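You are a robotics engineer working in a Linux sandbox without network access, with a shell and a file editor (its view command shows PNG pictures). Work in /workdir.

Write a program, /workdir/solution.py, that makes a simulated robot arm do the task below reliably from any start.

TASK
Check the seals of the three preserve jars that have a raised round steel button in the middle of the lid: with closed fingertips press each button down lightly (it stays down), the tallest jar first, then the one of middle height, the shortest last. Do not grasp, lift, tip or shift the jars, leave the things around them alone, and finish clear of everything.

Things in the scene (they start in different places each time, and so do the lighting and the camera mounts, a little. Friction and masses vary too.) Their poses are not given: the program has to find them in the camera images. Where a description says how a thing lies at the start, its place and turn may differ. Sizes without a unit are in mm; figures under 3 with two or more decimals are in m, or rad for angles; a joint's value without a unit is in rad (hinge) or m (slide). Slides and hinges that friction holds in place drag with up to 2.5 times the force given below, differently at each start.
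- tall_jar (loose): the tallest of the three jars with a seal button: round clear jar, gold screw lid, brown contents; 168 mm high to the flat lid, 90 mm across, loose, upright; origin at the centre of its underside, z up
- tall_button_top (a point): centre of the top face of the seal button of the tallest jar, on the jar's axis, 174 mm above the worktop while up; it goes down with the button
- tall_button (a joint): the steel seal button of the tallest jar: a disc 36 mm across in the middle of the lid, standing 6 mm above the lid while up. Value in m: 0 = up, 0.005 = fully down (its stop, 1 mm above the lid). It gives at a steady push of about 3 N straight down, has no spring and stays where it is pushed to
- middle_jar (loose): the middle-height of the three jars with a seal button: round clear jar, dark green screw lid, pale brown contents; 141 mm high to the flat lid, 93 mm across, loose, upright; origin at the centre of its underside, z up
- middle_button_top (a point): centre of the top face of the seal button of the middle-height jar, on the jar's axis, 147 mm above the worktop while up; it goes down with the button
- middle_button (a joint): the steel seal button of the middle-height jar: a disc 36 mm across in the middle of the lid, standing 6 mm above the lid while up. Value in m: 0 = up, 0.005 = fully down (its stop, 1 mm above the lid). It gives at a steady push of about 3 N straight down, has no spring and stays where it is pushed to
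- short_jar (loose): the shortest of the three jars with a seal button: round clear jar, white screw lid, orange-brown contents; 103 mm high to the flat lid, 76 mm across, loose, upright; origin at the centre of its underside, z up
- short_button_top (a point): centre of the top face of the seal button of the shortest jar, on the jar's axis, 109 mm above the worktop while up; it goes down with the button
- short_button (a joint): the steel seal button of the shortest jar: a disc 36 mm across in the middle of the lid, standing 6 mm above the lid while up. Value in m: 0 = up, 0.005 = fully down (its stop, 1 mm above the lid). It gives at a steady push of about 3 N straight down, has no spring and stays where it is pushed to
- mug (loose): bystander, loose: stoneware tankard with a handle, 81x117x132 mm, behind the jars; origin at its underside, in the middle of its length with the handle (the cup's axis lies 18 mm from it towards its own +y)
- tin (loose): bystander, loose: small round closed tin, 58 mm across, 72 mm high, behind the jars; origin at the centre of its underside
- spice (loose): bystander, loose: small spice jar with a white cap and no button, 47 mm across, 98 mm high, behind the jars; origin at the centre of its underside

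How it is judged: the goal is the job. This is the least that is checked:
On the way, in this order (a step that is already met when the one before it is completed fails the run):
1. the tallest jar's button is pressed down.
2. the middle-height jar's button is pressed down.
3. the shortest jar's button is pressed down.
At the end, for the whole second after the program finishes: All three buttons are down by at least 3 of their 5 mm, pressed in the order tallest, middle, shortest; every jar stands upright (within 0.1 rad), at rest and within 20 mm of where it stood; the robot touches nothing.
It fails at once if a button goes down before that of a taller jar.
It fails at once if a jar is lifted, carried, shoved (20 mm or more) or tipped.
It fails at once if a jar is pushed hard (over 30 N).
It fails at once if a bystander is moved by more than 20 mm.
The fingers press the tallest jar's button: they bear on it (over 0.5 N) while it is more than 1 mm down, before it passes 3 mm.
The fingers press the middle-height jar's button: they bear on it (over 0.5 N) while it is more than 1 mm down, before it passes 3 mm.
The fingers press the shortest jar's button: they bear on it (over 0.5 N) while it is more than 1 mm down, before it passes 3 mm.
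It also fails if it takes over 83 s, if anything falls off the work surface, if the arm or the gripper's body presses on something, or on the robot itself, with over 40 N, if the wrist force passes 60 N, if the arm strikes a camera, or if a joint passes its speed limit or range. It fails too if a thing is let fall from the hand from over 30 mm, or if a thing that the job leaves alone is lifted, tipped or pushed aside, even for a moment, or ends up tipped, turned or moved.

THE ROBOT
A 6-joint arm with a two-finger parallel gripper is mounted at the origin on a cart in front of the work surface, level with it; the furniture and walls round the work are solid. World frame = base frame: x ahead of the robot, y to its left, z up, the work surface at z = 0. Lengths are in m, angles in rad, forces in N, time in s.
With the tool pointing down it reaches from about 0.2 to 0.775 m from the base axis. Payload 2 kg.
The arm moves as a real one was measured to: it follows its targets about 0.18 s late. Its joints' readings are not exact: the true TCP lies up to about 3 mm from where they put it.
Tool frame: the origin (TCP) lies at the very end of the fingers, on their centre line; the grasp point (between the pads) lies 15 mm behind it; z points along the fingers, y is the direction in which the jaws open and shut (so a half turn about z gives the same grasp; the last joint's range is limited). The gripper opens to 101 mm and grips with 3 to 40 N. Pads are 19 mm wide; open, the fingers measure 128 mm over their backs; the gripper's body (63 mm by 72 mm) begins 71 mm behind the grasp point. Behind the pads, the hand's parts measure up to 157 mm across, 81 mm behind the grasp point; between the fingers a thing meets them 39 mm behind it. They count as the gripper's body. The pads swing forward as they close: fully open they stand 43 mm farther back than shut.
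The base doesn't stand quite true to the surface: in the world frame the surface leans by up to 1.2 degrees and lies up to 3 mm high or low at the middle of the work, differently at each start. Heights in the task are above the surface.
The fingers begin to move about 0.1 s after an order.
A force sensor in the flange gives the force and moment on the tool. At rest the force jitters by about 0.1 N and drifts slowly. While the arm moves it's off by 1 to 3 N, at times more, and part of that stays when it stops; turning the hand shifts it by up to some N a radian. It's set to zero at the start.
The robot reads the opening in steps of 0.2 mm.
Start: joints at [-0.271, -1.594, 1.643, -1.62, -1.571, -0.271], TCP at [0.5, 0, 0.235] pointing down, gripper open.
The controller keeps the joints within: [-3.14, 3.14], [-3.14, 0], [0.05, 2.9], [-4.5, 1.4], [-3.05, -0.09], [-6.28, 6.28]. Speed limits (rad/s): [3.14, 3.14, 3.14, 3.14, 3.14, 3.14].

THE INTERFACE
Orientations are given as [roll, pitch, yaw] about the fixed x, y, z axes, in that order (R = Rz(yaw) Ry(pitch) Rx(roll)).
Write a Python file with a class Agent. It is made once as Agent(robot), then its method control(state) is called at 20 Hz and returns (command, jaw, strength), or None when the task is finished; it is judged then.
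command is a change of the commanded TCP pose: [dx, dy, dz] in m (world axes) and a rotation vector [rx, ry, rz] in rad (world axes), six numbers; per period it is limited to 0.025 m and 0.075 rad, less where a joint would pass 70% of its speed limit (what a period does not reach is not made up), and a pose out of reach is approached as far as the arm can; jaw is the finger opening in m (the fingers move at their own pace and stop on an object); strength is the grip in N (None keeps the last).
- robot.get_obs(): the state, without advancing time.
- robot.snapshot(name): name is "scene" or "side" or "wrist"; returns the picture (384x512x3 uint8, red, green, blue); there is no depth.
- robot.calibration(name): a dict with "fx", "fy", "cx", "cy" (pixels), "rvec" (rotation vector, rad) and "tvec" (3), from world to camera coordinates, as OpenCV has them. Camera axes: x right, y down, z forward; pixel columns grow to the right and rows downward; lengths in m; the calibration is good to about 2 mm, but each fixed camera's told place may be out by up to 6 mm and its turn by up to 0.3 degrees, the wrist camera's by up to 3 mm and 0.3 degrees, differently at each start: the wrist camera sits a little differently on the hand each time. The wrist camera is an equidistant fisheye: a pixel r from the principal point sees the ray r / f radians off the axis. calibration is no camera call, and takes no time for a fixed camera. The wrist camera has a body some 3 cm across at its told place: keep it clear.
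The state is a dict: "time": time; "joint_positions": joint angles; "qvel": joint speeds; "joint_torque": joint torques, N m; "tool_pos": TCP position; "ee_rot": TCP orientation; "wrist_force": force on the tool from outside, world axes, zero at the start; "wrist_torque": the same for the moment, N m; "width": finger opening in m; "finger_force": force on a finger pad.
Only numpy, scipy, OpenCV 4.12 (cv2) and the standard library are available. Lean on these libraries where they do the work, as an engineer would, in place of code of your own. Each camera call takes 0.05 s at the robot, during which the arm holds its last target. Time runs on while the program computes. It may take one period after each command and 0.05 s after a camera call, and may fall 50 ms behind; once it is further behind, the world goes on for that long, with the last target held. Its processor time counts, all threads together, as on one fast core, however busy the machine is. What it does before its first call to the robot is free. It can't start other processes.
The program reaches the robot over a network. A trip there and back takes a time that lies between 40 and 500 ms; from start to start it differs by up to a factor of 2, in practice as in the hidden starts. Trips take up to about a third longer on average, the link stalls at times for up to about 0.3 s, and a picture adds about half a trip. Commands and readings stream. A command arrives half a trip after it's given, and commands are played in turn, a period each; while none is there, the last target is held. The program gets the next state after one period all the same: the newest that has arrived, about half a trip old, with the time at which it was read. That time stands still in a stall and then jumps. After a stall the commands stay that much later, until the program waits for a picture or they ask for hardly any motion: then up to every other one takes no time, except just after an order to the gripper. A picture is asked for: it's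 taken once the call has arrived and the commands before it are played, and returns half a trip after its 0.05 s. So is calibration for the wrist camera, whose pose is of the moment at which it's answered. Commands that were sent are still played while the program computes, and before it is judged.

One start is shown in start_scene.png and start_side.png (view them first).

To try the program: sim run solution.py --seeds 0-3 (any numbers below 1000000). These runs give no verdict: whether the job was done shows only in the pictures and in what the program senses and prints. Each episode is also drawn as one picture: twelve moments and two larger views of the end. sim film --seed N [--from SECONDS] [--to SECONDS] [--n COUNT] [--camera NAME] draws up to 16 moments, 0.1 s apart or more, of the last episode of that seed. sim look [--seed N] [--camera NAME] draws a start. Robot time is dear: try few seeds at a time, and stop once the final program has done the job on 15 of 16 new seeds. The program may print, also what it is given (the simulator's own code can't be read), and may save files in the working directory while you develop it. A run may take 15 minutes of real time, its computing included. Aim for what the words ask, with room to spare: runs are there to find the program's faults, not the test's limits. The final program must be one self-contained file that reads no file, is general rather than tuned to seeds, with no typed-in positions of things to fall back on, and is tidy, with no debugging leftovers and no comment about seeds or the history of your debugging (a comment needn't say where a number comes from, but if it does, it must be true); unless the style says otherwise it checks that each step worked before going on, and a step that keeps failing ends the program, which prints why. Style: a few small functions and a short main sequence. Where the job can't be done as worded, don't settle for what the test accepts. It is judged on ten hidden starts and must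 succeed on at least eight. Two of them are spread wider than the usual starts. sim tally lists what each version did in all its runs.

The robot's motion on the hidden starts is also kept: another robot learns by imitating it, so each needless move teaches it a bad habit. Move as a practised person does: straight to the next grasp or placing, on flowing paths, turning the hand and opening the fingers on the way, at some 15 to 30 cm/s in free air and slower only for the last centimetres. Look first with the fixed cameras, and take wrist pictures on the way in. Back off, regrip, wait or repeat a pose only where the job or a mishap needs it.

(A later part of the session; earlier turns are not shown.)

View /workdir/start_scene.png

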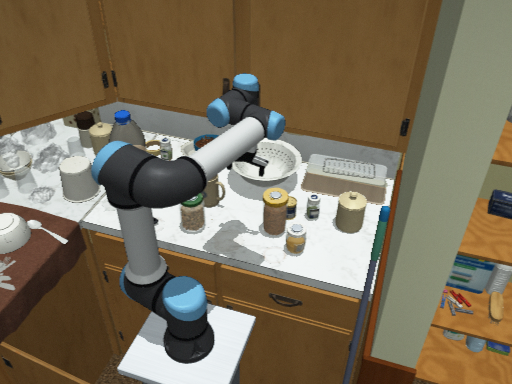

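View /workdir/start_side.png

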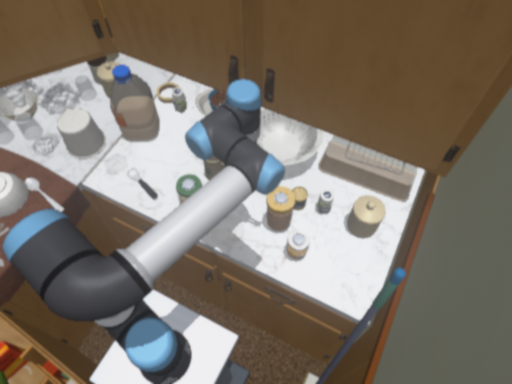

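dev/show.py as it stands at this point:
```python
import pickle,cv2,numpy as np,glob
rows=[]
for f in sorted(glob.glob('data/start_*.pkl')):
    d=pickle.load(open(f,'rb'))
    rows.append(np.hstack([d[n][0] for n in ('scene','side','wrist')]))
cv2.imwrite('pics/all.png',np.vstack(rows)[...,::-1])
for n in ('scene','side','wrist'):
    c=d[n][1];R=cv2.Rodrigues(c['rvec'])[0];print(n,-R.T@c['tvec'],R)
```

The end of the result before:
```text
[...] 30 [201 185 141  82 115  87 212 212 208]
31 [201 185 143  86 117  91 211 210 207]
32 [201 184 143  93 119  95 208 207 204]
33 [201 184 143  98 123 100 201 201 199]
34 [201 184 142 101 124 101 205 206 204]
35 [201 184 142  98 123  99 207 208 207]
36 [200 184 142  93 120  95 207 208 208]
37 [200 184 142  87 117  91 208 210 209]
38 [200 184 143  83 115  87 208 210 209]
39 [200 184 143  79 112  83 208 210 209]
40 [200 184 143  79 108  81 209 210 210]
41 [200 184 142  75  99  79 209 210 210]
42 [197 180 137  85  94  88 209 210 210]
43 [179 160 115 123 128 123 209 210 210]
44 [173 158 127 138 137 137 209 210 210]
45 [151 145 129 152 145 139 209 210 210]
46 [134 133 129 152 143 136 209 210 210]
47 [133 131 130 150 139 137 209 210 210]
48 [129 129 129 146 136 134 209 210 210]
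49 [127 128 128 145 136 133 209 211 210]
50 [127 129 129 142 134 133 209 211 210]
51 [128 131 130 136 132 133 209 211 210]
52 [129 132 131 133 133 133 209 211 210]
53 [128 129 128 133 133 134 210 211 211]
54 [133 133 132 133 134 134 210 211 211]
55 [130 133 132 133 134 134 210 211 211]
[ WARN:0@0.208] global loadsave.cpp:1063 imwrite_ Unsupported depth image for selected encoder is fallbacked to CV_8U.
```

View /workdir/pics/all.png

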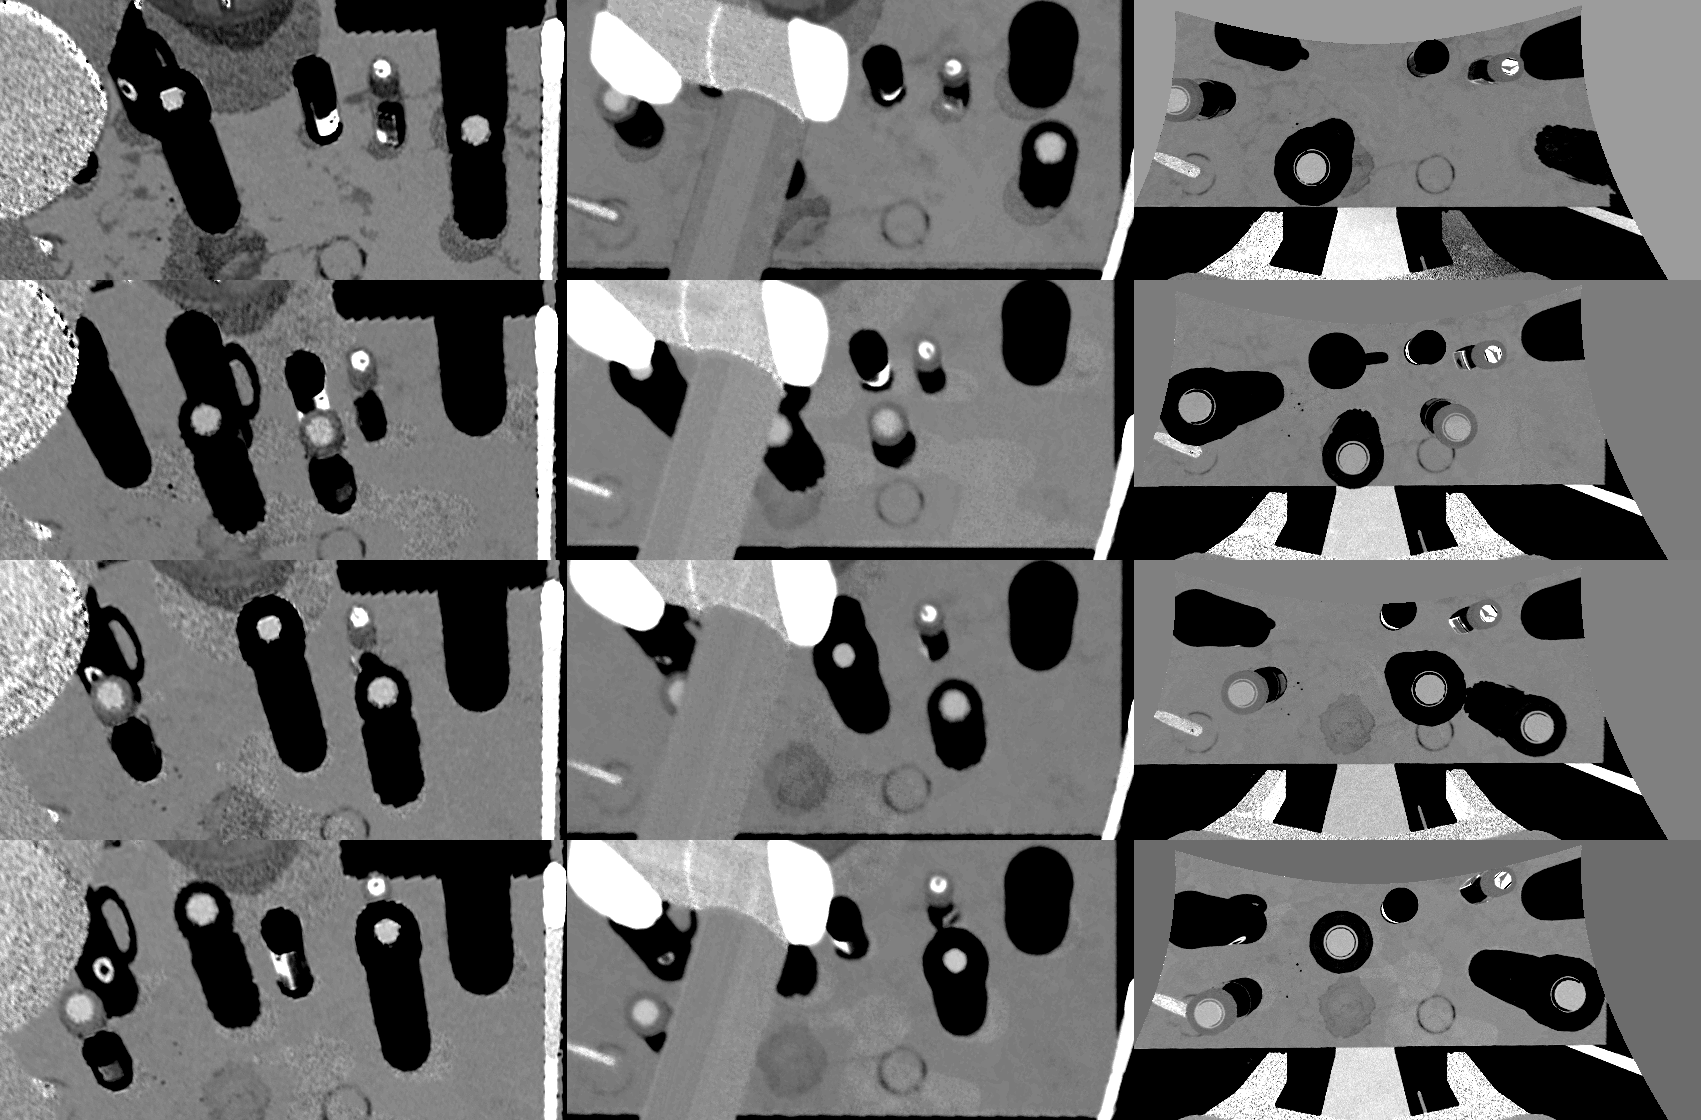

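```bash
cd /workdir; cat > solution.py <<'E'
"""Press the seal buttons of three jars, tallest first."""
from collections import namedtuple

import cv2
import numpy as np
from scipy.interpolate import BPoly
from scipy.optimize import least_squares
from scipy.spatial.transform import Rotation

Jar = namedtuple("Jar", "name lid top")
JARS = (Jar("tall", "gold", 0.174), Jar("middle", "green", 0.147), Jar("short", "white", 0.109))
View = namedtuple("View", "colours lens pose fisheye")

DT = 0.05
UP = np.array([0.0, 0.0, 1.0])
SPEED = 0.27
RAMP = 0.4
HOVER = 0.07
RIM_RADIUS = 0.0222
RIM_DROP = 0.005


def pose_matrix(rotation, position):
    pose = np.eye(4)
    pose[:3, :3], pose[:3, 3] = rotation.as_matrix(), position
    return pose


def camera_pose(lens):
    return np.linalg.inv(pose_matrix(Rotation.from_rotvec(lens["rvec"]), lens["tvec"]))


def colours(picture):
    log = np.log(cv2.GaussianBlur(picture.astype(np.float32), (0, 0), 0.7) + 4)
    light = log.mean(axis=2)
    pale = (light > np.percentile(light, 75)) & (np.ptp(log, axis=2) < 0.15)
    red, green, blue = cv2.split(log - np.median(log[pale], axis=0))
    return cv2.merge([blue - (red + green) / 2, green - red, (red + green + blue) / 3])


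def sample(view, x, y, z):
    p = (np.dstack(np.broadcast_arrays(x, y, z)) - view.pose[:3, 3]) @ view.pose[:3, :3]
    off_axis = np.hypot(p[..., 0], p[..., 1]) + 1e-9
    scale = np.arctan2(off_axis, p[..., 2]) / off_axis if view.fisheye else 1 / p[..., 2]
    u = view.lens["cx"] + view.lens["fx"] * scale * p[..., 0]
    v = view.lens["cy"] + view.lens["fy"] * scale * p[..., 1]
    return cv2.remap(view.colours, np.float32(u), np.float32(v), cv2.INTER_LINEAR, borderValue=(np.nan,) * 3)


def is_steel(c):
    return (c[..., 0] > 0.005) & (c[..., 0] < 0.075) & (abs(c[..., 1]) < 0.05) & (c[..., 2] > -1.1)


def is_lid(c, lid):
    blue, green, light = c[..., 0], c[..., 1], c[..., 2]
    if lid == "gold":
        return (blue < -0.15) & (green > -0.25) & (green < 0) & (light > -1.0)
    if lid == "green":
        return (green > 0.12) & (blue < 0.05)
    return (abs(blue + 0.015) < 0.04) & (abs(green) < 0.05) & (light > -0.9)


def button_votes(view, jar, x, y):
    c = sample(view, x, y, jar.top - 0.003)
    cell = x[1, 0] - x[0, 0]
    steel, lid = is_steel(c), is_lid(c, jar.lid)
    votes = np.zeros(steel.shape)
    for angle in np.linspace(0, 2 * np.pi, 16, endpoint=False):
        def at(image, radius):
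            shift = np.rint(-radius / cell * np.array([np.cos(angle), np.sin(angle)])).astype(int)
            return np.roll(image, shift, (0, 1))
        votes += (at(steel, 0.005) & at(steel, 0.012) & at(lid, 0.027)
                  & (at(c[..., 0], 0.012) - at(c[..., 0], 0.027) > 0.022)
                  & ((jar.lid != "white") | (at(c[..., 2], 0.027) - at(c[..., 2], 0.012) > 0.05)))
    return cv2.GaussianBlur(votes / 16, (0, 0), 1)


def find_button(views, jar, low, high, cell):
    x, y = np.ogrid[low[0]:high[0]:cell, low[1]:high[1]:cell]
    score = sum(button_votes(view, jar, x, y) ** 2 for view in views)
    i, j = np.unravel_index(score.argmax(), score.shape)
    return np.array([x[i, 0], y[0, j], jar.top]), score


def measure_button(view, jar, guess):
    centre, score = find_button([view], jar, guess - 0.07, guess + 0.07, 0.0015)
    angle, radius = np.linspace(0, 2 * np.pi, 72, endpoint=False)[:, None], np.arange(0.012, 0.031, 0.00025)
    z = jar.top - RIM_DROP
    for _ in range(2):
        x, y = centre[0] + radius * np.cos(angle), centre[1] + radius * np.sin(angle)
        c = sample(view, x, y, z)
        blue = cv2.blur(c[..., 0], (5, 1))
        inner, outer = c[:, :8].mean(axis=1), c[:, -16:-8].mean(axis=1)
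        rays = np.flatnonzero(is_steel(inner) & is_lid(outer, jar.lid))
        on_steel = blue[:, :-8] > (inner[:, :1] + outer[:, :1]) / 2
        edge = on_steel.shape[1] - 1 - on_steel[:, ::-1].argmax(axis=1)
        ex, ey = x[rays, edge[rays]], y[rays, edge[rays]]
        fit = least_squares(lambda p: np.hypot(ex - p[0], ey - p[1]) - p[2], [*centre[:2], RIM_RADIUS],
                            loss="cauchy", f_scale=0.0004)
        centre = np.array([*fit.x[:2], z])
    print(jar.name, "score %.2f" % score.max(), "rays", len(rays), (abs(fit.fun) < 0.0007).sum(), "fit", fit.x.round(5))
    return centre + RIM_DROP * UP


class Agent:
    def __init__(self, robot):
        self.robot = robot
        self.steps = self.main()

    def control(self, state):
        self.state = state
        return next(self.steps, None)

    def move(self, point):
        step, self.target = point - self.target, point
        yield [*step, 0, 0, 0], 0.0, 20

    def glide(self, *controls):
        curve = BPoly(np.array([self.target, *controls])[:, None], [0, 1])
        u = np.linspace(0, 1, 200)
        arc = np.r_[0, np.linalg.norm(np.diff(curve(u), axis=0), axis=1).cumsum()]
        duration = max(arc[-1] / SPEED, RAMP) + RAMP
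        t = np.arange(DT / 2, duration, DT)
        pace = np.sin(np.pi / 2 * np.minimum(np.minimum(t, duration - t) / RAMP, 1)) ** 2
        for point in curve(np.interp(pace.cumsum() / pace.sum() * arc[-1], arc, u)):
            yield from self.move(point)

    def look(self, name):
        lens = self.robot.calibration(name)
        return View(colours(self.robot.snapshot(name)), lens, camera_pose(lens), name == "wrist")

    def main(self):
        self.target = np.array(self.state["tool_pos"])
        views = [self.look(n) for n in ("scene", "side", "wrist")]
        for jar in JARS:
            guess, score = find_button(views, jar, (0.3, -0.5), (0.75, 0.45), 0.003)
            print(jar.name, guess, score.max())
            over = guess + HOVER * UP
            yield from self.glide([*self.target[:2], 0.27], [*over[:2], 0.25], over)
            button = measure_button(self.look("wrist"), jar, guess)
            yield from self.glide(button + 0.04 * UP, button + 0.012 * UP)
            while self.state["wrist_force"][2] < 10:
                yield from self.move(self.target - 0.00015 * UP)
            for _ in range(10):
                yield from self.move(self.target)
        yield from self.glide(self.target + 0.1 * UP)
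E
cat > dev/wrap.py <<'E'
import pickle, sys, os, time, numpy as np
sys.path.insert(0,'/workdir')
SRC=open('/workdir/solution.py').read()
E
cat > dev/mk.sh <<'E'
#!/bin/bash
# builds a logging copy of the solution
cat ${1:-/workdir/solution.py} > /workdir/dev/logged.py
cat >> /workdir/dev/logged.py <<'F'


import pickle as _p, uuid as _u
_Inner = Agent
class _Spy:
    def __init__(s, r, log): s.r, s.log = r, log
    def get_obs(s): return s.r.get_obs()
    def snapshot(s, n):
        im = s.r.snapshot(n); s.log.append(('pic', n, im, s.r.get_obs())); return im
    def calibration(s, n):
        c = s.r.calibration(n); s.log.append(('cal', n, c)); return c
class Agent:
    def __init__(s, robot):
        s.log = []; s.a = _Inner(_Spy(robot, s.log))
    def control(s, st):
        try: out = s.a.control(st)
        except Exception:
            import traceback; print(traceback.format_exc()); out = None
        s.log.append(('step', st, out, np.array(s.a.target)))
        if out is None:
            f = '/workdir/data/run_%s.pkl' % _u.uuid4().hex[:6]
            _p.dump(s.log, open(f, 'wb')); print(f)
        return out
F
E
chmod +x dev/mk.sh; rm dev/wrap.py
cat > dev/t1.py <<'E'
import sys,pickle,glob,time;sys.path.insert(0,'.')
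from solution import *
for f in sorted(glob.glob('data/start_*.pkl')):
    d=pickle.load(open(f,'rb'));t=time.time()
    V=[View(colours(d[n][0]),d[n][1],camera_pose(d[n][1]),n=='wrist') for n in ('scene','side','wrist')]
    for j in JARS:
        g,s=find_button(V,j,(.3,-.5),(.75,.45),.003)
        i,k=np.unravel_index(s.argmax(),s.shape);m=s.max();s[max(i-10,0):i+10,k-10:k+10]=0
        per=[find_button([v],j,g-.05,g+.05,.003) for v in V]
        print(f[-7:],j.name,g.round(3),'%.2f second %.2f'%(m,s.max()),[(round(float(p[1].max()),2),((p[0]-g)[:2]*1e3).round().tolist()) for p in per])
    print(time.time()-t)
E
python3 dev/t1.py
```

```text
000.pkl tall [0.492 0.067 0.174] 0.73 second 0.03 [(0.16, [10.0, -2.0]), (0.0, [-50.0, -50.0]), (0.64, [1.0, -2.0])]
000.pkl middle [ 0.483 -0.368  0.147] 0.83 second 0.01 [(0.6, [1.0, 4.0]), (0.48, [1.0, -5.0]), (0.0, [-50.0, -50.0])]
000.pkl short [0.57  0.28  0.109] 0.49 second 0.07 [(0.0, [-50.0, -50.0]), (0.39, [1.0, -2.0]), (0.28, [1.0, 7.0])]
0.1410388946533203
001.pkl tall [0.543 0.202 0.174] 0.66 second 0.04 [(0.0, [-50.0, -50.0]), (0.05, [10.0, 7.0]), (0.65, [-2.0, 1.0])]
001.pkl middle [0.468 0.022 0.147] 1.08 second 0.02 [(0.66, [1.0, 4.0]), (0.21, [10.0, 4.0]), (0.73, [1.0, -2.0])]
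001.pkl short [ 0.501 -0.131  0.109] 1.60 second 0.07 [(0.79, [-8.0, 1.0]), (0.91, [4.0, 1.0]), (0.75, [-2.0, -2.0])]
0.12630701065063477
002.pkl tall [ 0.54  -0.074  0.174] 0.94 second 0.05 [(0.14, [-5.0, -5.0]), (0.22, [1.0, -5.0]), (0.62, [-2.0, 1.0])]
002.pkl middle [ 0.483 -0.23   0.147] 1.50 second 0.00 [(0.71, [-5.0, -2.0]), (0.75, [1.0, -2.0]), (0.71, [1.0, 7.0])]
002.pkl short [0.519 0.187 0.109] 1.11 second 0.08 [(0.58, [-5.0, -2.0]), (0.22, [1.0, -5.0]), (0.7, [1.0, 1.0])]
0.1245274543762207
003.pkl tall [ 0.507 -0.239  0.174] 1.19 second 0.12 [(0.43, [1.0, -5.0]), (0.4, [-2.0, 4.0]), (0.66, [1.0, 1.0])]
003.pkl middle [0.57  0.034 0.147] 1.08 second 0.01 [(0.55, [1.0, -2.0]), (0.0, [-29.0, -5.0]), (0.65, [-2.0, 1.0])]
003.pkl short [0.462 0.232 0.109] 2.00 second 0.12 [(0.86, [4.0, -2.0]), (0.91, [-2.0, 1.0]), (0.69, [-2.0, 4.0])]
0.13051843643188477
```

```bash
cd /workdir; python3 - <<'E'
import pickle,cv2,numpy as np
d=pickle.load(open('data/start_000.pkl','rb'))
def P(c):return np.array([[c['fx'],0,c['cx']],[0,c['fy'],c['cy']],[0,0,1]])@np.c_[cv2.Rodrigues(c['rvec'])[0],c['tvec']]
for nm,a,b in (('hinge R',(410,122),(452,148)),('door corner R',(412,146),(441,168)),('hinge L',(116,74),(109,26)),('mop top',(391,205),(403,269)),('counter FR',(366,290),(362,318))):
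    X=cv2.triangulatePoints(P(d['scene'][1]),P(d['side'][1]),np.float64(a),np.float64(b));print(nm,(X[:3]/X[3]).T.round(3))
E
dev/mk.sh; sim run dev/logged.py --seeds 2
```

```text
hinge R [[ 0.716 -0.482  0.422]]
door corner R [[ 0.726 -0.5    0.323]]
hinge L [[0.753 0.611 0.392]]
mop top [[ 0.399 -0.475  0.331]]
counter FR [[ 0.337 -0.46   0.016]]
seed 2: ran (33.4 s)
  peaks (forces smoothed over 0.04 s; joint_speed as a share of its limit): {'wrist_N': 30.58, 'joint_speed': 0.18}
  printed:
    tall [0.543 0.202 0.174] 0.6625065370983734
    tall score 0.79 rays 61 55 fit [0.53715 0.18994 0.02248]
    middle [0.468 0.022 0.147] 1.1097171952143787
    middle score 1.00 rays 72 72 fit [0.47021 0.02543 0.02297]
    short [ 0.498 -0.131  0.109] 1.6059670325599713
    short score 0.89 rays 72 72 fit [ 0.49672 -0.13147  0.02246]
    /workdir/data/run_631bbe.pkl
seed 2 drawn, picture: /workdir/pics/film_5_2.png
1 run
```

View /workdir/pics/film_5_2.png

```bash
cd /workdir; python3 -c "import matplotlib" ; cat > dev/dump.py <<'E'
import pickle,sys,numpy as np,cv2
L=pickle.load(open(sys.argv[1],'rb'));np.set_printoptions(suppress=True,linewidth=200)
pics=[];k=0
a,b=(int(x) for x in sys.argv[2:4])
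for e in L:
    if e[0]=='step':
        s=e[1];k+=1
        if a<=k<=b:print(k,'%.2f'%s['time'],(e[3]*1e3).round(1),(s['tool_pos']*1e3).round(2),s['wrist_force'].round(1),'%.4f'%s['width'])
    elif e[0]=='pic':
        if a<=k<=b:print('pic',e[1],e[3]['time'],e[3]['tool_pos'])
        if e[1]=='wrist':pics.append(e[2])
cv2.imwrite('pics/w.png',cv2.resize(np.vstack([np.hstack(pics[:2]),np.hstack(pics[2:4])]),None,fx=1.5,fy=1.5)[...,::-1])
E
python3 dev/dump.py data/run_631bbe.pkl 0 240
```

View /workdir/pics/w.png

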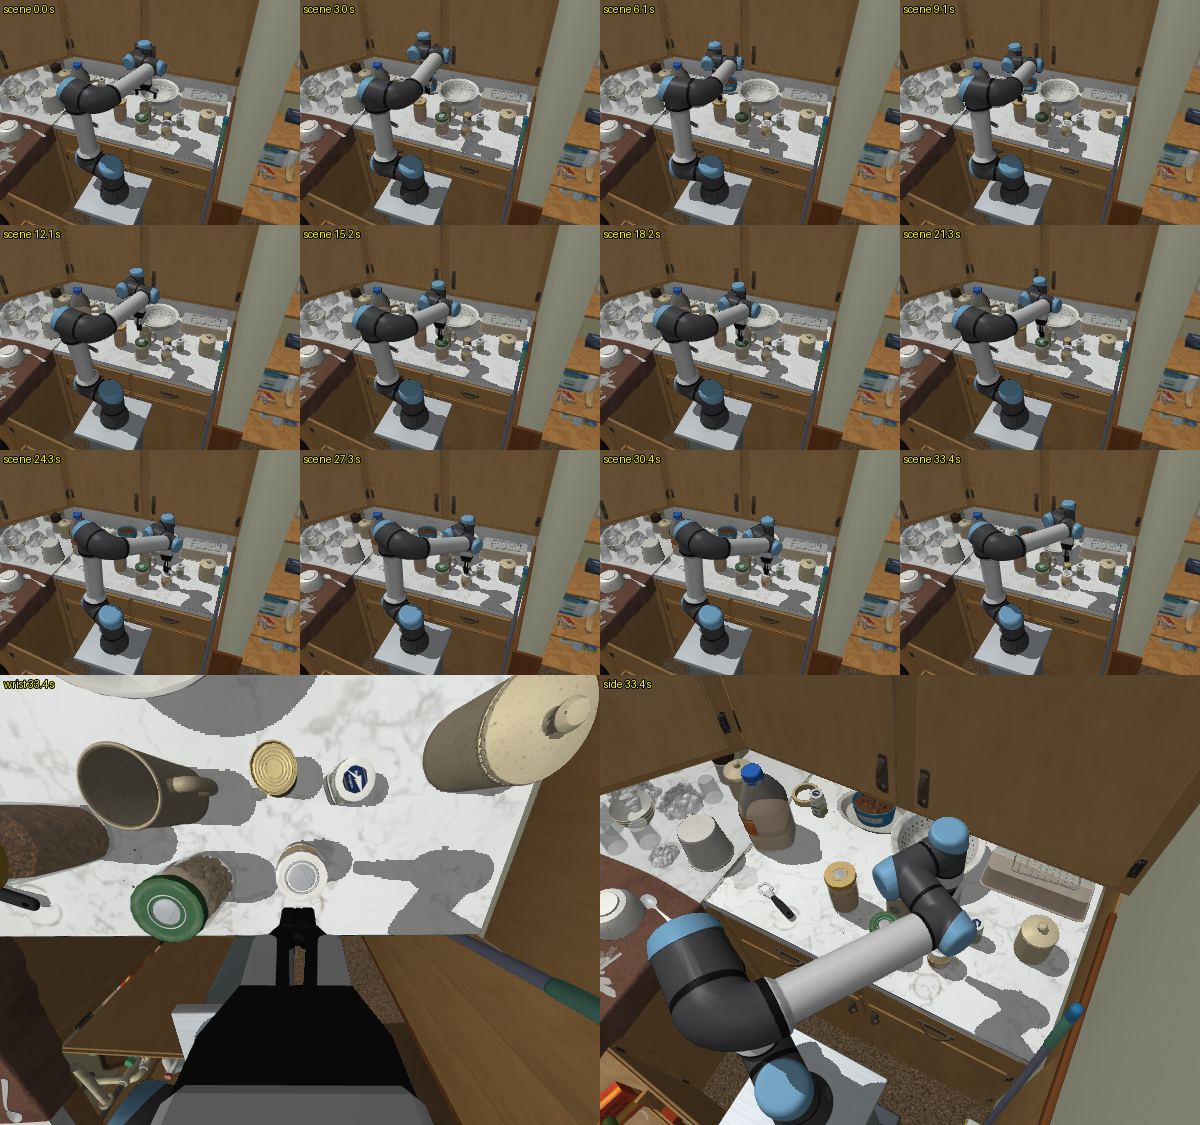

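```text
pic scene 0.3667 [0.49999613 0.0000059  0.23499507]
pic side 0.8917 [0.49998949 0.0000179  0.23499267]
pic wrist 1.7333 [0.49999227 0.00000697 0.23499387]
1 0.00 [500.    0.  235.1] [499.99   0.01 234.99] [0. 0. 0.] 0.1009
2 1.78 [500.    0.1 236.3] [500.     0.01 235.  ] [ 0.1  0.1 -0. ] 0.1009
3 1.82 [500.2   1.  239.1] [499.99   0.01 234.99] [-0.1 -0.   0.2] 0.1009
4 1.82 [501.    4.6 243.1] [499.99   0.01 234.99] [-0.1 -0.   0.2] 0.1009
5 1.86 [502.4  11.5 246.9] [499.99   0.01 234.99] [-0.1 -0.1  0. ] 0.1009
6 1.91 [504.5  21.3 250. ] [500.   0. 235.] [-0.1  0.1  0.1] 0.1009
7 1.96 [507.   33.2 252.3] [499.99   0.01 235.01] [ 0. -0.  0.] 0.1009
8 2.10 [509.8  46.2 253.7] [500.     0.01 235.  ] [ 0.1 -0.2  0.1] 0.1009
9 2.14 [512.6  59.3 254.6] [499.99   0.01 234.99] [ 0.1 -0.2  0. ] 0.1009
10 2.19 [515.4  72.5 255. ] [499.99   0.   235.  ] [ 0.1 -0.1  0.2] 0.1009
11 2.24 [518.2  85.7 255.1] [500.     0.02 235.05] [-0.4  0.2 -0. ] 0.1001
12 2.30 [521.1  98.9 254.9] [499.95   0.11 235.42] [-0.1 -0.  -0.1] 0.0965
13 2.35 [523.9 112.1 254.5] [500.     0.44 236.45] [-0.1 -0.4 -0.3] 0.0925
14 2.40 [526.7 125.3 253.8] [500.29   1.69 238.41] [ 0.1 -1.1  0. ] 0.0876
15 2.45 [529.5 138.5 253. ] [500.97   4.6  241.07] [-0.4 -1.4 -1. ] 0.0819
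16 2.50 [532.3 151.7 251.9] [502.18   9.65 244.04] [-0.3 -1.9 -0.6] 0.0752
17 2.53 [535.  164.6 250.7] [503.26  14.28 245.93] [-0.3 -1.2 -0.4] 0.0705
18 2.54 [537.6 176.5 249.3] [503.57  15.59 246.41] [-0.4 -1.7 -0.1] 0.0694
19 2.59 [539.7 186.4 247.9] [505.63  24.56 248.98] [-0.2 -1.3  0.6] 0.0616
20 2.64 [541.3 193.9 246.7] [508.    35.1  251.06] [-0.2 -1.5 -0.4] 0.0532
21 2.73 [542.3 198.7 245.6] [512.8   56.85 253.51] [ 1.3 -0.1 -1.6] 0.0376
22 2.78 [542.8 201.3 244.7] [515.53  69.42 254.19] [-0.  -0.3 -1.4] 0.0312
23 2.83 [543.  202.  244.1] [517.84  80.11 254.5 ] [-1.6 -0.6 -1.1] 0.0258
24 2.88 [543. 202. 244.] [520.62  93.08 254.54] [-0.6 -0.3 -0.6] 0.0196
pic wrist 3.825 [0.54300056 0.20194913 0.24401032]
25 2.92 [543.  202.  243.9] [523.46 106.13 254.32] [-0.5  0.4 -0.6] 0.0133
26 3.88 [542.9 201.7 243.4] [543.   201.97 244.  ] [ 0.1 -1.   0.8] -0.0000
27 3.92 [542.6 201.1 241.8] [543.01 201.98 244.  ] [ 0.2 -1.   1. ] -0.0000
28 3.98 [542.1 200.1 239.1] [543.   201.99 244.  ] [ 0.1 -1.   1. ] -0.0000
29 4.03 [541.3 198.6 234.9] [543.   201.99 244.02] [ 0.1 -1.1  0.8] -0.0000
30 4.08 [540.5 196.8 229.4] [543.01 202.   244.01] [ 0.2 -1.1  0.8] -0.0000
31 4.12 [539.6 194.9 222.9] [543.   202.   244.01] [ 0.2 -1.2  0.9] -0.0000
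32 4.17 [538.7 193.2 215.7] [543. 202. 244.] [ 0.2 -1.1  0.9] -0.0000
33 4.22 [538.1 191.8 208.4] [543. 202. 244.] [ 0.4 -1.   0.8] -0.0000
34 4.28 [537.6 190.9 201.7] [543.01 201.97 243.98] [ 0.3 -1.1  0.9] -0.0000
35 4.33 [537.3 190.3 195.9] [543.   201.85 243.79] [ 0.8 -1.   0.8] -0.0000
36 4.38 [537.2 190.  191.4] [542.9  201.68 243.29] [ 0.8 -0.7  1.2] -0.0000
37 4.42 [537.2 190.  188.4] [542.7  201.32 242.26] [ 0.4 -0.2  1.3] -0.0000
38 4.47 [537.1 189.9 186.7] [542.45 200.66 240.53] [0.6 0.4 1.3] -0.0000
39 4.53 [537.1 189.9 186.1] [541.93 199.46 237.14] [-0.8 -0.2  1.9] -0.0000
40 4.58 [537.1 189.9 186. ] [541.31 198.12 233.01] [-0.   0.2  1. ] -0.0000
41 4.63 [537.1 189.9 185.8] [540.58 196.62 227.95] [ 0.2 -0.5  0.6] -0.0000
42 4.65 [537.1 189.9 185.7] [540.3  196.15 226.25] [ 0.1 -1.4  0.3] -0.0000
43 4.68 [537.1 189.9 185.5] [539.87 195.27 223.01] [-0.2 -1.2  1.4] -0.0000
44 4.73 [537.1 189.9 185.4] [539.34 194.05 217.87] [ 1.1 -0.2  1.3] -0.0000
45 4.73 [537.1 189.9 185.2] [539.34 194.05 217.87] [ 1.1 -0.2  1.3] -0.0000
46 4.73 [537.1 189.9 185.1] [539.34 194.05 217.87] [ 1.1 -0.2  1.3] -0.0000
47 4.93 [537.1 189.9 184.9] [537.59 190.72 196.31] [-0.7 -0.4 -0.4] -0.0000
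48 4.93 [537.1 189.9 184.8] [537.59 190.72 196.31] [-0.7 -0.4 -0.4] -0.0000
49 4.97 [537.1 189.9 184.6] [537.43 190.5  193.76] [-0.3 -0.7 -0.4] -0.0000
50 5.02 [537.1 189.9 184.5] [537.28 190.25 190.84] [-0.   0.6 -1. ] -0.0000
51 5.07 [537.1 189.9 184.3] [537.18 190.12 188.88] [-0.2 -0.6 -0.5] -0.0000
52 5.14 [537.1 189.9 184.2] [537.17 190.01 187.31] [ 0.  -0.8  0.2] -0.0000
53 5.19 [537.1 189.9 184. ] [537.15 189.98 186.69] [ 0.3 -0.5  0.2] -0.0000
54 5.25 [537.1 189.9 183.9] [537.15 189.96 186.24] [-0.1 -0.5  0.5] -0.0000
55 5.30 [537.1 189.9 183.7] [537.14 189.94 185.94] [-0.2 -0.2  0.3] -0.0000
56 5.35 [537.1 189.9 183.6] [537.15 189.92 185.73] [-0.4 -0.4  0.7] -0.0000
57 5.42 [537.1 189.9 183.4] [537.15 189.93 185.44] [-0.5 -0.1  0.8] -0.0000
58 5.47 [537.1 189.9 183.3] [537.15 189.93 185.27] [-0.3 -0.4  0.7] -0.0000
59 5.52 [537.1 189.9 183.1] [537.15 189.93 185.14] [-0.7 -0.2  0.9] -0.0000
60 5.57 [537.1 189.9 183. ] [537.15 189.92 184.97] [-0.5 -0.2  0.7] -0.0000
61 5.62 [537.1 189.9 182.8] [537.15 189.92 184.83] [-0.6 -0.3  0.8] -0.0000
62 5.64 [537.1 189.9 182.7] [537.15 189.93 184.76] [-0.4 -0.   0.8] -0.0000
63 5.69 [537.1 189.9 182.5] [537.15 189.93 184.6 ] [-0.3 -0.1  0.8] -0.0000
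64 5.74 [537.1 189.9 182.4] [537.15 189.93 184.45] [-0.2 -0.4  0.9] -0.0000
65 5.82 [537.1 189.9 182.2] [537.15 189.93 184.22] [-0.3 -0.5  1. ] -0.0000
66 5.87 [537.1 189.9 182.1] [537.15 189.93 184.08] [-0.4 -0.7  1.1] -0.0000
67 5.92 [537.1 189.9 181.9] [537.14 189.93 183.91] [-0.6 -0.3  1.1] -0.0000
68 5.97 [537.1 189.9 181.8] [537.15 189.93 183.75] [-0.5 -0.2  1.1] -0.0000
69 6.03 [537.1 189.9 181.6] [537.15 189.93 183.59] [-0.2 -0.1  1. ] -0.0000
70 6.07 [537.1 189.9 181.5] [537.14 189.93 183.47] [-0.4 -0.1  1. ] -0.0000
71 6.12 [537.1 189.9 181.3] [537.15 189.93 183.32] [-0.4 -0.   0.8] -0.0000
72 6.17 [537.1 189.9 181.2] [537.15 189.93 183.17] [-0.1 -0.1  0.8] -0.0000
73 6.22 [537.1 189.9 181. ] [537.15 189.93 183.02] [ 0.1 -0.3  0.8] -0.0000
74 6.27 [537.1 189.9 180.9] [537.15 189.92 182.88] [ 0.4 -0.6  0.7] -0.0000
75 6.32 [537.1 189.9 180.7] [537.15 189.93 182.72] [ 0.5 -0.8  0.5] -0.0000
76 6.37 [537.1 189.9 180.6] [537.15 189.93 182.56] [ 0.4 -0.5  0.4] -0.0000
77 6.42 [537.1 189.9 180.4] [537.15 189.93 182.42] [ 0.4 -0.5  0.3] -0.0000
78 6.47 [537.1 189.9 180.3] [537.15 189.93 182.28] [-0.  -0.5  0.4] -0.0000
79 6.53 [537.1 189.9 180.1] [537.15 189.93 182.06] [ 0.2 -0.8  0.4] -0.0000
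80 6.58 [537.1 189.9 180. ] [537.15 189.93 181.91] [-0.  -0.7  0.1] -0.0000
81 6.62 [537.1 189.9 179.8] [537.15 189.93 181.81] [-0.4 -0.7  0.1] -0.0000
82 6.63 [537.1 189.9 179.7] [537.15 189.94 181.77] [-0.4 -0.5  0.2] -0.0000
83 6.68 [537.1 189.9 179.5] [537.15 189.93 181.61] [-0.2 -0.5  0. ] -0.0000
84 6.73 [537.1 189.9 179.4] [537.16 189.93 181.47] [ 0.1 -0.5  0. ] -0.0000
85 6.76 [537.1 189.9 179.2] [537.16 189.94 181.4 ] [ 0.4 -0.5 -0. ] -0.0000
86 6.77 [537.1 189.9 179.1] [537.15 189.93 181.37] [ 0.5 -0.4 -0.1] -0.0000
87 6.82 [537.1 189.9 178.9] [537.15 189.93 181.23] [ 0.6 -0.4  0.3] -0.0000
88 6.87 [537.1 189.9 178.8] [537.15 189.93 181.08] [ 0.4 -0.5  0.5] -0.0000
89 7.03 [537.1 189.9 178.6] [537.15 189.94 180.57] [-0.  -0.3  0.5] -0.0000
90 7.06 [537.1 189.9 178.5] [537.15 189.93 180.49] [ 0.2 -0.4  0.5] -0.0000
91 7.11 [537.1 189.9 178.3] [537.14 189.94 180.34] [-0.  -0.5  0.5] -0.0000
92 7.16 [537.1 189.9 178.2] [537.15 189.93 180.19] [-0.2 -0.4  0.5] -0.0000
93 7.20 [537.1 189.9 178. ] [537.15 189.93 180.08] [-0.4 -0.4  0.6] -0.0000
94 7.25 [537.1 189.9 177.9] [537.14 189.93 179.91] [-0.8 -0.3  0.4] -0.0000
95 7.30 [537.1 189.9 177.7] [537.14 189.94 179.76] [-0.5 -0.3  0.6] -0.0000
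96 7.38 [537.1 189.9 177.6] [537.15 189.93 179.55] [-0.5  0.1  0.5] -0.0000
97 7.42 [537.1 189.9 177.4] [537.15 189.93 179.4 ] [-0.5 -0.   0.4] -0.0000
98 7.47 [537.1 189.9 177.3] [537.15 189.93 179.25] [-0.6 -0.   0.5] -0.0000
99 7.53 [537.1 189.9 177.1] [537.15 189.93 179.1 ] [-0.3  0.   0.6] -0.0000
100 7.58 [537.1 189.9 177. ] [537.15 189.93 178.94] [-0.5 -0.1  0.4] -0.0000
101 7.63 [537.1 189.9 176.8] [537.14 189.93 178.77] [-0.6 -0.2  0.1] -0.0000
102 7.68 [537.1 189.9 176.7] [537.16 189.93 178.63] [-0.5 -0.6  0.2] -0.0000
103 7.73 [537.1 189.9 176.5] [537.15 189.93 178.47] [-0.4 -0.3 -0.1] -0.0000
104 7.75 [537.1 189.9 176.4] [537.15 189.93 178.42] [-0.4 -0.3 -0.2] -0.0000
105 7.80 [537.1 189.9 176.2] [537.16 189.93 178.27] [-0.5 -0.1 -0.1] -0.0000
106 7.85 [537.1 189.9 176.1] [537.15 189.93 178.12] [-0.5 -0.1 -0.1] -0.0000
107 7.89 [537.1 189.9 175.9] [537.16 189.92 178.01] [-0.3 -0.5 -0.2] -0.0000
108 7.94 [537.1 189.9 175.8] [537.15 189.94 177.84] [-0.2 -0.6  0. ] -0.0000
109 7.99 [537.1 189.9 175.6] [537.15 189.92 177.7 ] [-0.4 -0.5  0.1] -0.0000
110 8.03 [537.1 189.9 175.5] [537.15 189.93 177.58] [-0.1 -0.4  0.3] -0.0000
111 8.07 [537.1 189.9 175.3] [537.15 189.93 177.47] [-0.1 -0.   0.4] -0.0000
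112 8.12 [537.1 189.9 175.2] [537.18 189.94 177.36] [-0.8 -0.1  2.6] 0.0000
113 8.17 [537.1 189.9 175. ] [537.19 189.95 177.32] [-1.3 -0.6  4. ] 0.0000
114 8.28 [537.1 189.9 174.9] [537.19 189.96 177.12] [-1.7 -0.7  4.2] -0.0000
115 8.32 [537.1 189.9 174.7] [537.2  189.95 176.98] [-1.5 -0.4  4. ] -0.0000
116 8.38 [537.1 189.9 174.6] [537.2  189.97 176.84] [-1.8 -0.5  4. ] -0.0000
117 8.43 [537.1 189.9 174.4] [537.2  189.96 176.69] [-1.1 -0.6  4.2] 0.0000
118 8.47 [537.1 189.9 174.3] [537.21 189.97 176.54] [-0.9 -0.7  4.1] 0.0000
119 8.53 [537.1 189.9 174.1] [537.2  189.96 176.39] [-1.  -0.7  3.8] 0.0000
120 8.57 [537.1 189.9 174. ] [537.2  189.96 176.24] [-1.2 -0.8  3.5] 0.0000
121 8.63 [537.1 189.9 173.8] [537.2  189.97 176.06] [-1.3 -1.1  3.9] 0.0000
122 8.68 [537.1 189.9 173.7] [537.2  189.97 175.91] [-1.1 -0.8  4. ] 0.0000
123 8.73 [537.1 189.9 173.5] [537.2  189.97 175.77] [-1.2 -0.9  3.4] 0.0000
124 8.77 [537.1 189.9 173.4] [537.21 189.97 175.67] [-1.4 -1.1  3.5] 0.0000
125 8.82 [537.1 189.9 173.2] [537.21 189.97 175.53] [-0.8 -1.2  3.8] 0.0000
126 8.87 [537.1 189.9 173.1] [537.2  189.97 175.36] [-0.9 -0.8  4.2] 0.0000
127 8.91 [537.1 189.9 172.9] [537.2  189.97 175.24] [-0.8 -0.9  3.8] 0.0000
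128 8.96 [537.1 189.9 172.8] [537.21 189.97 175.1 ] [-0.9 -0.6  3.6] 0.0000
129 9.01 [537.1 189.9 172.6] [537.21 189.97 174.95] [-0.9 -0.7  3.9] 0.0000
130 9.07 [537.1 189.9 172.5] [537.2  189.98 174.77] [-0.9 -0.8  3.8] 0.0000
131 9.12 [537.1 189.9 172.3] [537.21 189.98 174.63] [-0.9 -0.4  4.2] 0.0000
132 9.17 [537.1 189.9 172.2] [537.21 189.98 174.48] [-1.  -1.   3.8] 0.0000
133 9.22 [537.1 189.9 172. ] [537.21 189.98 174.32] [-1.1 -0.9  3.6] 0.0000
134 9.27 [537.1 189.9 171.9] [537.21 189.98 174.17] [-1.  -0.9  3.7] 0.0000
135 9.30 [537.1 189.9 171.7] [537.21 189.98 174.07] [-1.1 -1.   3.6] 0.0000
136 9.31 [537.1 189.9 171.6] [537.22 189.98 174.05] [-1.  -0.8  3.7] 0.0000
137 9.36 [537.1 189.9 171.4] [537.21 189.99 173.9 ] [-0.9 -0.8  4. ] 0.0000
138 9.41 [537.1 189.9 171.3] [537.2  189.99 173.74] [-1.4 -0.7  3.9] 0.0000
139 9.46 [537.1 189.9 171.1] [537.22 189.98 173.59] [-1.2 -0.8  4.4] 0.0000
140 9.51 [537.1 189.9 171. ] [537.22 189.98 173.45] [-1.3 -1.1  4.1] 0.0000
141 9.56 [537.1 189.9 170.8] [537.21 189.99 173.3 ] [-1.5 -1.2  4.2] 0.0000
142 9.62 [537.1 189.9 170.7] [537.21 189.99 173.12] [-1.6 -0.8  4.2] 0.0000
143 9.62 [537.1 189.9 170.5] [537.21 189.99 173.12] [-1.6 -0.8  4.2] 0.0000
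144 9.77 [537.1 189.9 170.4] [537.22 189.98 172.67] [-1.3 -0.5  4.4] 0.0000
145 9.82 [537.1 189.9 170.2] [537.22 189.99 172.53] [-1.7 -0.5  4. ] 0.0000
146 9.88 [537.1 189.9 170.1] [537.21 189.99 172.32] [-1.4 -0.4  3.9] 0.0000
147 9.93 [537.1 189.9 169.9] [537.24 190.01 172.25] [-2.4 -0.8  6.2] 0.0000
148 9.98 [537.1 189.9 169.8] [537.27 190.01 172.21] [-2.9 -0.8  7.8] 0.0000
149 10.03 [537.1 189.9 169.6] [537.3  190.03 172.18] [-3.3 -0.7  9.6] 0.0000
150 10.08 [537.1 189.9 169.6] [537.33 190.03 172.14] [-3.5 -0.8 10.7] 0.0000
151 10.13 [537.1 189.9 169.6] [537.37 190.04 172.1 ] [-3.9 -1.1 11.9] 0.0000
152 10.15 [537.1 189.9 169.6] [537.38 190.05 172.09] [-4.1 -1.1 12.3] 0.0000
153 10.20 [537.1 189.9 169.6] [537.41 190.06 172.05] [-3.9 -1.2 12.6] 0.0000
154 10.25 [537.1 189.9 169.6] [537.51 190.06 172.01] [-4.2 -1.4 14.5] 0.0000
155 10.32 [537.1 189.9 169.6] [537.55 190.07 171.97] [-4.6 -1.2 16.3] 0.0000
156 10.37 [537.1 189.9 169.6] [537.59 190.07 171.94] [-5.1 -1.3 18.1] 0.0000
157 10.42 [537.1 189.9 169.6] [537.66 190.08 171.91] [-4.1 -1.2 18.8] 0.0000
158 10.45 [537.1 189.9 169.6] [537.72 190.09 171.89] [-5.  -1.4 19.6] 0.0000
159 10.50 [537.1 189.9 169.6] [537.75 190.09 171.84] [-5.5 -1.5 21.2] 0.0000
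160 10.55 [537.1 189.9 169.8] [537.8  190.09 171.82] [-5.9 -1.5 22.6] 0.0000
161 10.60 [537.1 189.9 170.9] [537.83 190.09 171.8 ] [-6.4 -1.8 23.7] 0.0000
162 10.65 [537.1 189.8 173.9] [537.9  190.1  171.78] [-5.2 -1.6 23.5] 0.0000
163 10.70 [536.9 189.4 179.3] [537.93 190.11 171.77] [-5.2 -1.3 24. ] 0.0000
164 10.78 [536.4 188.  187.3] [537.93 190.11 171.77] [-5.4 -1.3 24.3] 0.0000
165 10.82 [535.1 184.9 197.2] [537.94 190.11 171.77] [-5.4 -1.5 24.3] 0.0000
166 10.87 [532.7 179.2 207.9] [537.94 190.11 171.77] [-5.6 -1.5 24.2] 0.0000
167 10.92 [529.3 171.  217.8] [537.94 190.11 171.77] [-5.6 -1.7 24.5] 0.0000
168 10.97 [525.2 161.  225.9] [537.93 190.11 171.76] [-5.6 -1.4 24.3] 0.0000
169 11.03 [520.7 150.  232.2] [537.89 190.1  171.81] [-4.7 -1.7 21.5] 0.0000
170 11.08 [515.9 138.3 236.9] [537.76 190.06 171.99] [-1.6 -1.2 12.9] 0.0000
171 11.13 [510.9 126.2 240.3] [537.46 189.92 172.56] [ 0.  -0.4 -1. ] 0.0000
172 11.16 [505.8 113.9 242.5] [537.13 189.81 173.21] [ 0.4  0.  -1.1] -0.0000
173 11.21 [500.7 101.4 243.6] [536.75 189.4  176.26] [ 0.2 -0.7 -0.4] -0.0000
174 11.26 [495.6  89.  243.8] [536.37 188.39 181.55] [ 1.1  0.5 -1.3] -0.0000
175 11.28 [490.4  76.5 243.1] [536.16 187.82 183.74] [0.3 1.4 0.2] -0.0000
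176 11.29 [485.3  64.1 241.4] [535.9  187.11 186.13] [ 0.3  0.6 -0.9] -0.0000
177 11.34 [480.3  52.  238.7] [534.74 183.91 194.2 ] [ 0.2  0.8 -1.4] -0.0000
178 11.39 [475.8  41.  235. ] [532.87 178.87 203.04] [-0.1  0.1 -0.3] -0.0000
179 11.52 [472.2  32.1 230.6] [525.02 158.74 223.14] [ 0.7  0.7 -0.8] -0.0000
180 11.56 [469.7  26.  225.7] [521.56 150.23 228.27] [ 0.5  0.3 -0. ] -0.0000
181 11.59 [468.4  23.  221.3] [518.66 143.   231.84] [ 1.2  0.7 -0.1] -0.0000
182 11.64 [468.   22.1 218.4] [514.06 131.62 236.1 ] [-0.  -0.5 -0.3] -0.0000
183 11.69 [468.   22.  217.2] [509.24 119.81 239.19] [ 0.2 -0.2 -0. ] -0.0000
184 11.73 [468.  22. 217.] [505.12 109.75 240.89] [0.4 1.3 0.2] -0.0000
pic wrist 12.6667 [0.46800608 0.02201445 0.21702848]
185 11.78 [468.   22.  216.9] [500.12  97.52 241.97] [ 0.3 -0.5  1.3] -0.0000
186 12.72 [468.   22.1 216.3] [468.    22.01 217.01] [ 0.2 -0.6  0.3] -0.0000
187 12.77 [468.2  22.3 214.7] [468.01  22.   217.02] [ 0.3 -0.6  0.2] -0.0000
188 12.82 [468.4  22.6 211.8] [468.    21.99 217.01] [ 0.2 -0.7  0.2] -0.0000
189 12.87 [468.6  23.  207.5] [468.    21.99 217.01] [ 0.2 -0.5  0.4] -0.0000
190 12.92 [469.   23.5 201.9] [468.01  21.99 217.01] [ 0.2 -0.7  0.2] -0.0000
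191 12.97 [469.3  24.1 195.2] [468.    21.99 217.01] [ 0.  -0.6  0.3] -0.0000
192 13.03 [469.6  24.5 188.1] [468.    22.   217.01] [ 0.3 -0.7  0.4] -0.0000
193 13.07 [469.9  24.9 180.9] [468.    22.   216.99] [ 0.3 -0.9  0.4] -0.0000
194 13.12 [470.1  25.2 174.2] [468.01  22.01 216.96] [ 0.2 -0.7  0.2] -0.0000
195 13.17 [470.2  25.3 168.6] [468.04  22.04 216.78] [ 0.1 -0.8  0.9] -0.0000
196 13.22 [470.2  25.4 164.2] [468.12  22.11 216.18] [-0.2 -0.8  0.4] -0.0000
197 13.24 [470.2  25.4 161.3] [468.18  22.15 215.65] [-0.1 -0.6  0.2] -0.0000
198 13.25 [470.2  25.4 159.7] [468.19  22.17 215.43] [-0.1 -0.1  1. ] -0.0000
199 13.30 [470.2  25.4 159.1] [468.22  22.31 214.18] [-0.1  0.   0.5] -0.0000
200 13.35 [470.2  25.4 159. ] [468.32  22.47 212.7 ] [ 0.2 -0.7 -0. ] -0.0000
201 13.46 [470.2  25.4 158.8] [468.93  23.06 206.04] [-0.1 -0.7  1.1] -0.0000
202 13.51 [470.2  25.4 158.7] [469.23  23.47 201.07] [-0.3 -0.2  0.9] -0.0000
203 13.53 [470.2  25.4 158.5] [469.32  23.61 199.2 ] [0.3 0.1 0.5] -0.0000
204 13.57 [470.2  25.4 158.4] [469.61  24.02 193.14] [ 0.1 -0.7 -0.2] -0.0000
205 13.62 [470.2  25.4 158.2] [469.82  24.42 186.79] [ 0.7 -0.7  0.3] -0.0000
206 13.71 [470.2  25.4 158.1] [470.05  24.9  176.67] [-0.9 -1.1 -0.7] -0.0000
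207 13.76 [470.2  25.4 157.9] [470.09  25.1  171.53] [ 0.6 -0.8 -1. ] -0.0000
208 13.82 [470.2  25.4 157.8] [470.1   25.27 166.75] [ 0.4 -0.8 -0.2] -0.0000
209 13.87 [470.2  25.4 157.6] [470.1   25.35 163.81] [ 0.1 -0.5 -0.7] -0.0000
210 13.92 [470.2  25.4 157.5] [470.11  25.38 161.85] [ 0.7 -0.4 -0.5] -0.0000
211 13.97 [470.2  25.4 157.3] [470.17  25.4  160.46] [ 0.  -0.  -0.5] -0.0000
212 14.03 [470.2  25.4 157.2] [470.18  25.41 159.69] [-0.5 -0.5 -0.4] -0.0000
213 14.07 [470.2  25.4 157. ] [470.18  25.42 159.18] [ 0.  -0.3 -0.2] -0.0000
214 14.11 [470.2  25.4 156.9] [470.19  25.43 158.94] [ 0.4 -0.2 -0.1] -0.0000
215 14.16 [470.2  25.4 156.7] [470.19  25.43 158.65] [ 0.7 -0.3  0.2] -0.0000
216 14.21 [470.2  25.4 156.6] [470.21  25.43 158.43] [ 0.3 -0.2 -0.1] -0.0000
217 14.23 [470.2  25.4 156.4] [470.21  25.43 158.33] [ 0.4 -0.1 -0. ] -0.0000
218 14.24 [470.2  25.4 156.3] [470.2   25.43 158.29] [ 0.4 -0.1 -0.2] -0.0000
219 14.29 [470.2  25.4 156.1] [470.21  25.43 158.11] [ 0.2 -0.2 -0.4] -0.0000
220 14.34 [470.2  25.4 156. ] [470.21  25.43 157.94] [ 0.4  0.3 -0.3] -0.0000
221 14.46 [470.2  25.4 155.8] [470.21  25.44 157.57] [0.4 0.1 0. ] -0.0000
222 14.51 [470.2  25.4 155.7] [470.22  25.43 157.43] [ 0.4 -0.2 -0.1] -0.0000
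223 14.54 [470.2  25.4 155.5] [470.22  25.43 157.33] [ 0.1 -0.1 -0. ] -0.0000
224 14.59 [470.2  25.4 155.4] [470.22  25.42 157.19] [0.4 0.3 0.3] -0.0000
225 14.64 [470.2  25.4 155.2] [470.22  25.43 157.04] [0.6 0.3 0.2] -0.0000
226 14.72 [470.2  25.4 155.1] [470.21  25.42 156.79] [ 0.6 -0.2  0.1] -0.0000
227 14.78 [470.2  25.4 154.9] [470.22  25.42 156.65] [0.3 0.2 0.1] -0.0000
228 14.80 [470.2  25.4 154.8] [470.22  25.42 156.57] [ 0.1 -0.  -0.3] -0.0000
229 14.80 [470.2  25.4 154.6] [470.22  25.42 156.57] [ 0.1 -0.  -0.3] -0.0000
230 14.83 [470.2  25.4 154.5] [470.22  25.42 156.47] [ 0.1 -0.2 -0.1] -0.0000
231 14.88 [470.2  25.4 154.3] [470.22  25.43 156.32] [ 0.2 -0.1 -0.2] -0.0000
232 14.93 [470.2  25.4 154.2] [470.22  25.43 156.18] [ 0.3  0.  -0.4] -0.0000
233 15.07 [470.2  25.4 154. ] [470.22  25.43 155.75] [-0.   0.4  0.1] -0.0000
234 15.12 [470.2  25.4 153.9] [470.21  25.43 155.64] [-0.4  0.3  0.1] -0.0000
235 15.17 [470.2  25.4 153.7] [470.22  25.43 155.53] [-0.5  0.3  0.1] -0.0000
236 15.22 [470.2  25.4 153.6] [470.22  25.42 155.41] [-0.3  0.1  0.1] -0.0000
237 15.27 [470.2  25.4 153.4] [470.22  25.43 155.28] [-0.2 -0.   0.1] -0.0000
238 15.32 [470.2  25.4 153.3] [470.22  25.43 155.15] [-0.2  0.3  0.3] -0.0000
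239 15.36 [470.2  25.4 153.1] [470.22  25.42 155.03] [-0.1  0.4  0.3] -0.0000
240 15.36 [470.2  25.4 153. ] [470.22  25.42 155.03] [-0.1  0.4  0.3] -0.0000
Traceback (most recent call last):
  File "<string>", line 1, in <module>
    import matplotlib
ModuleNotFoundError: No module named 'matplotlib'
```

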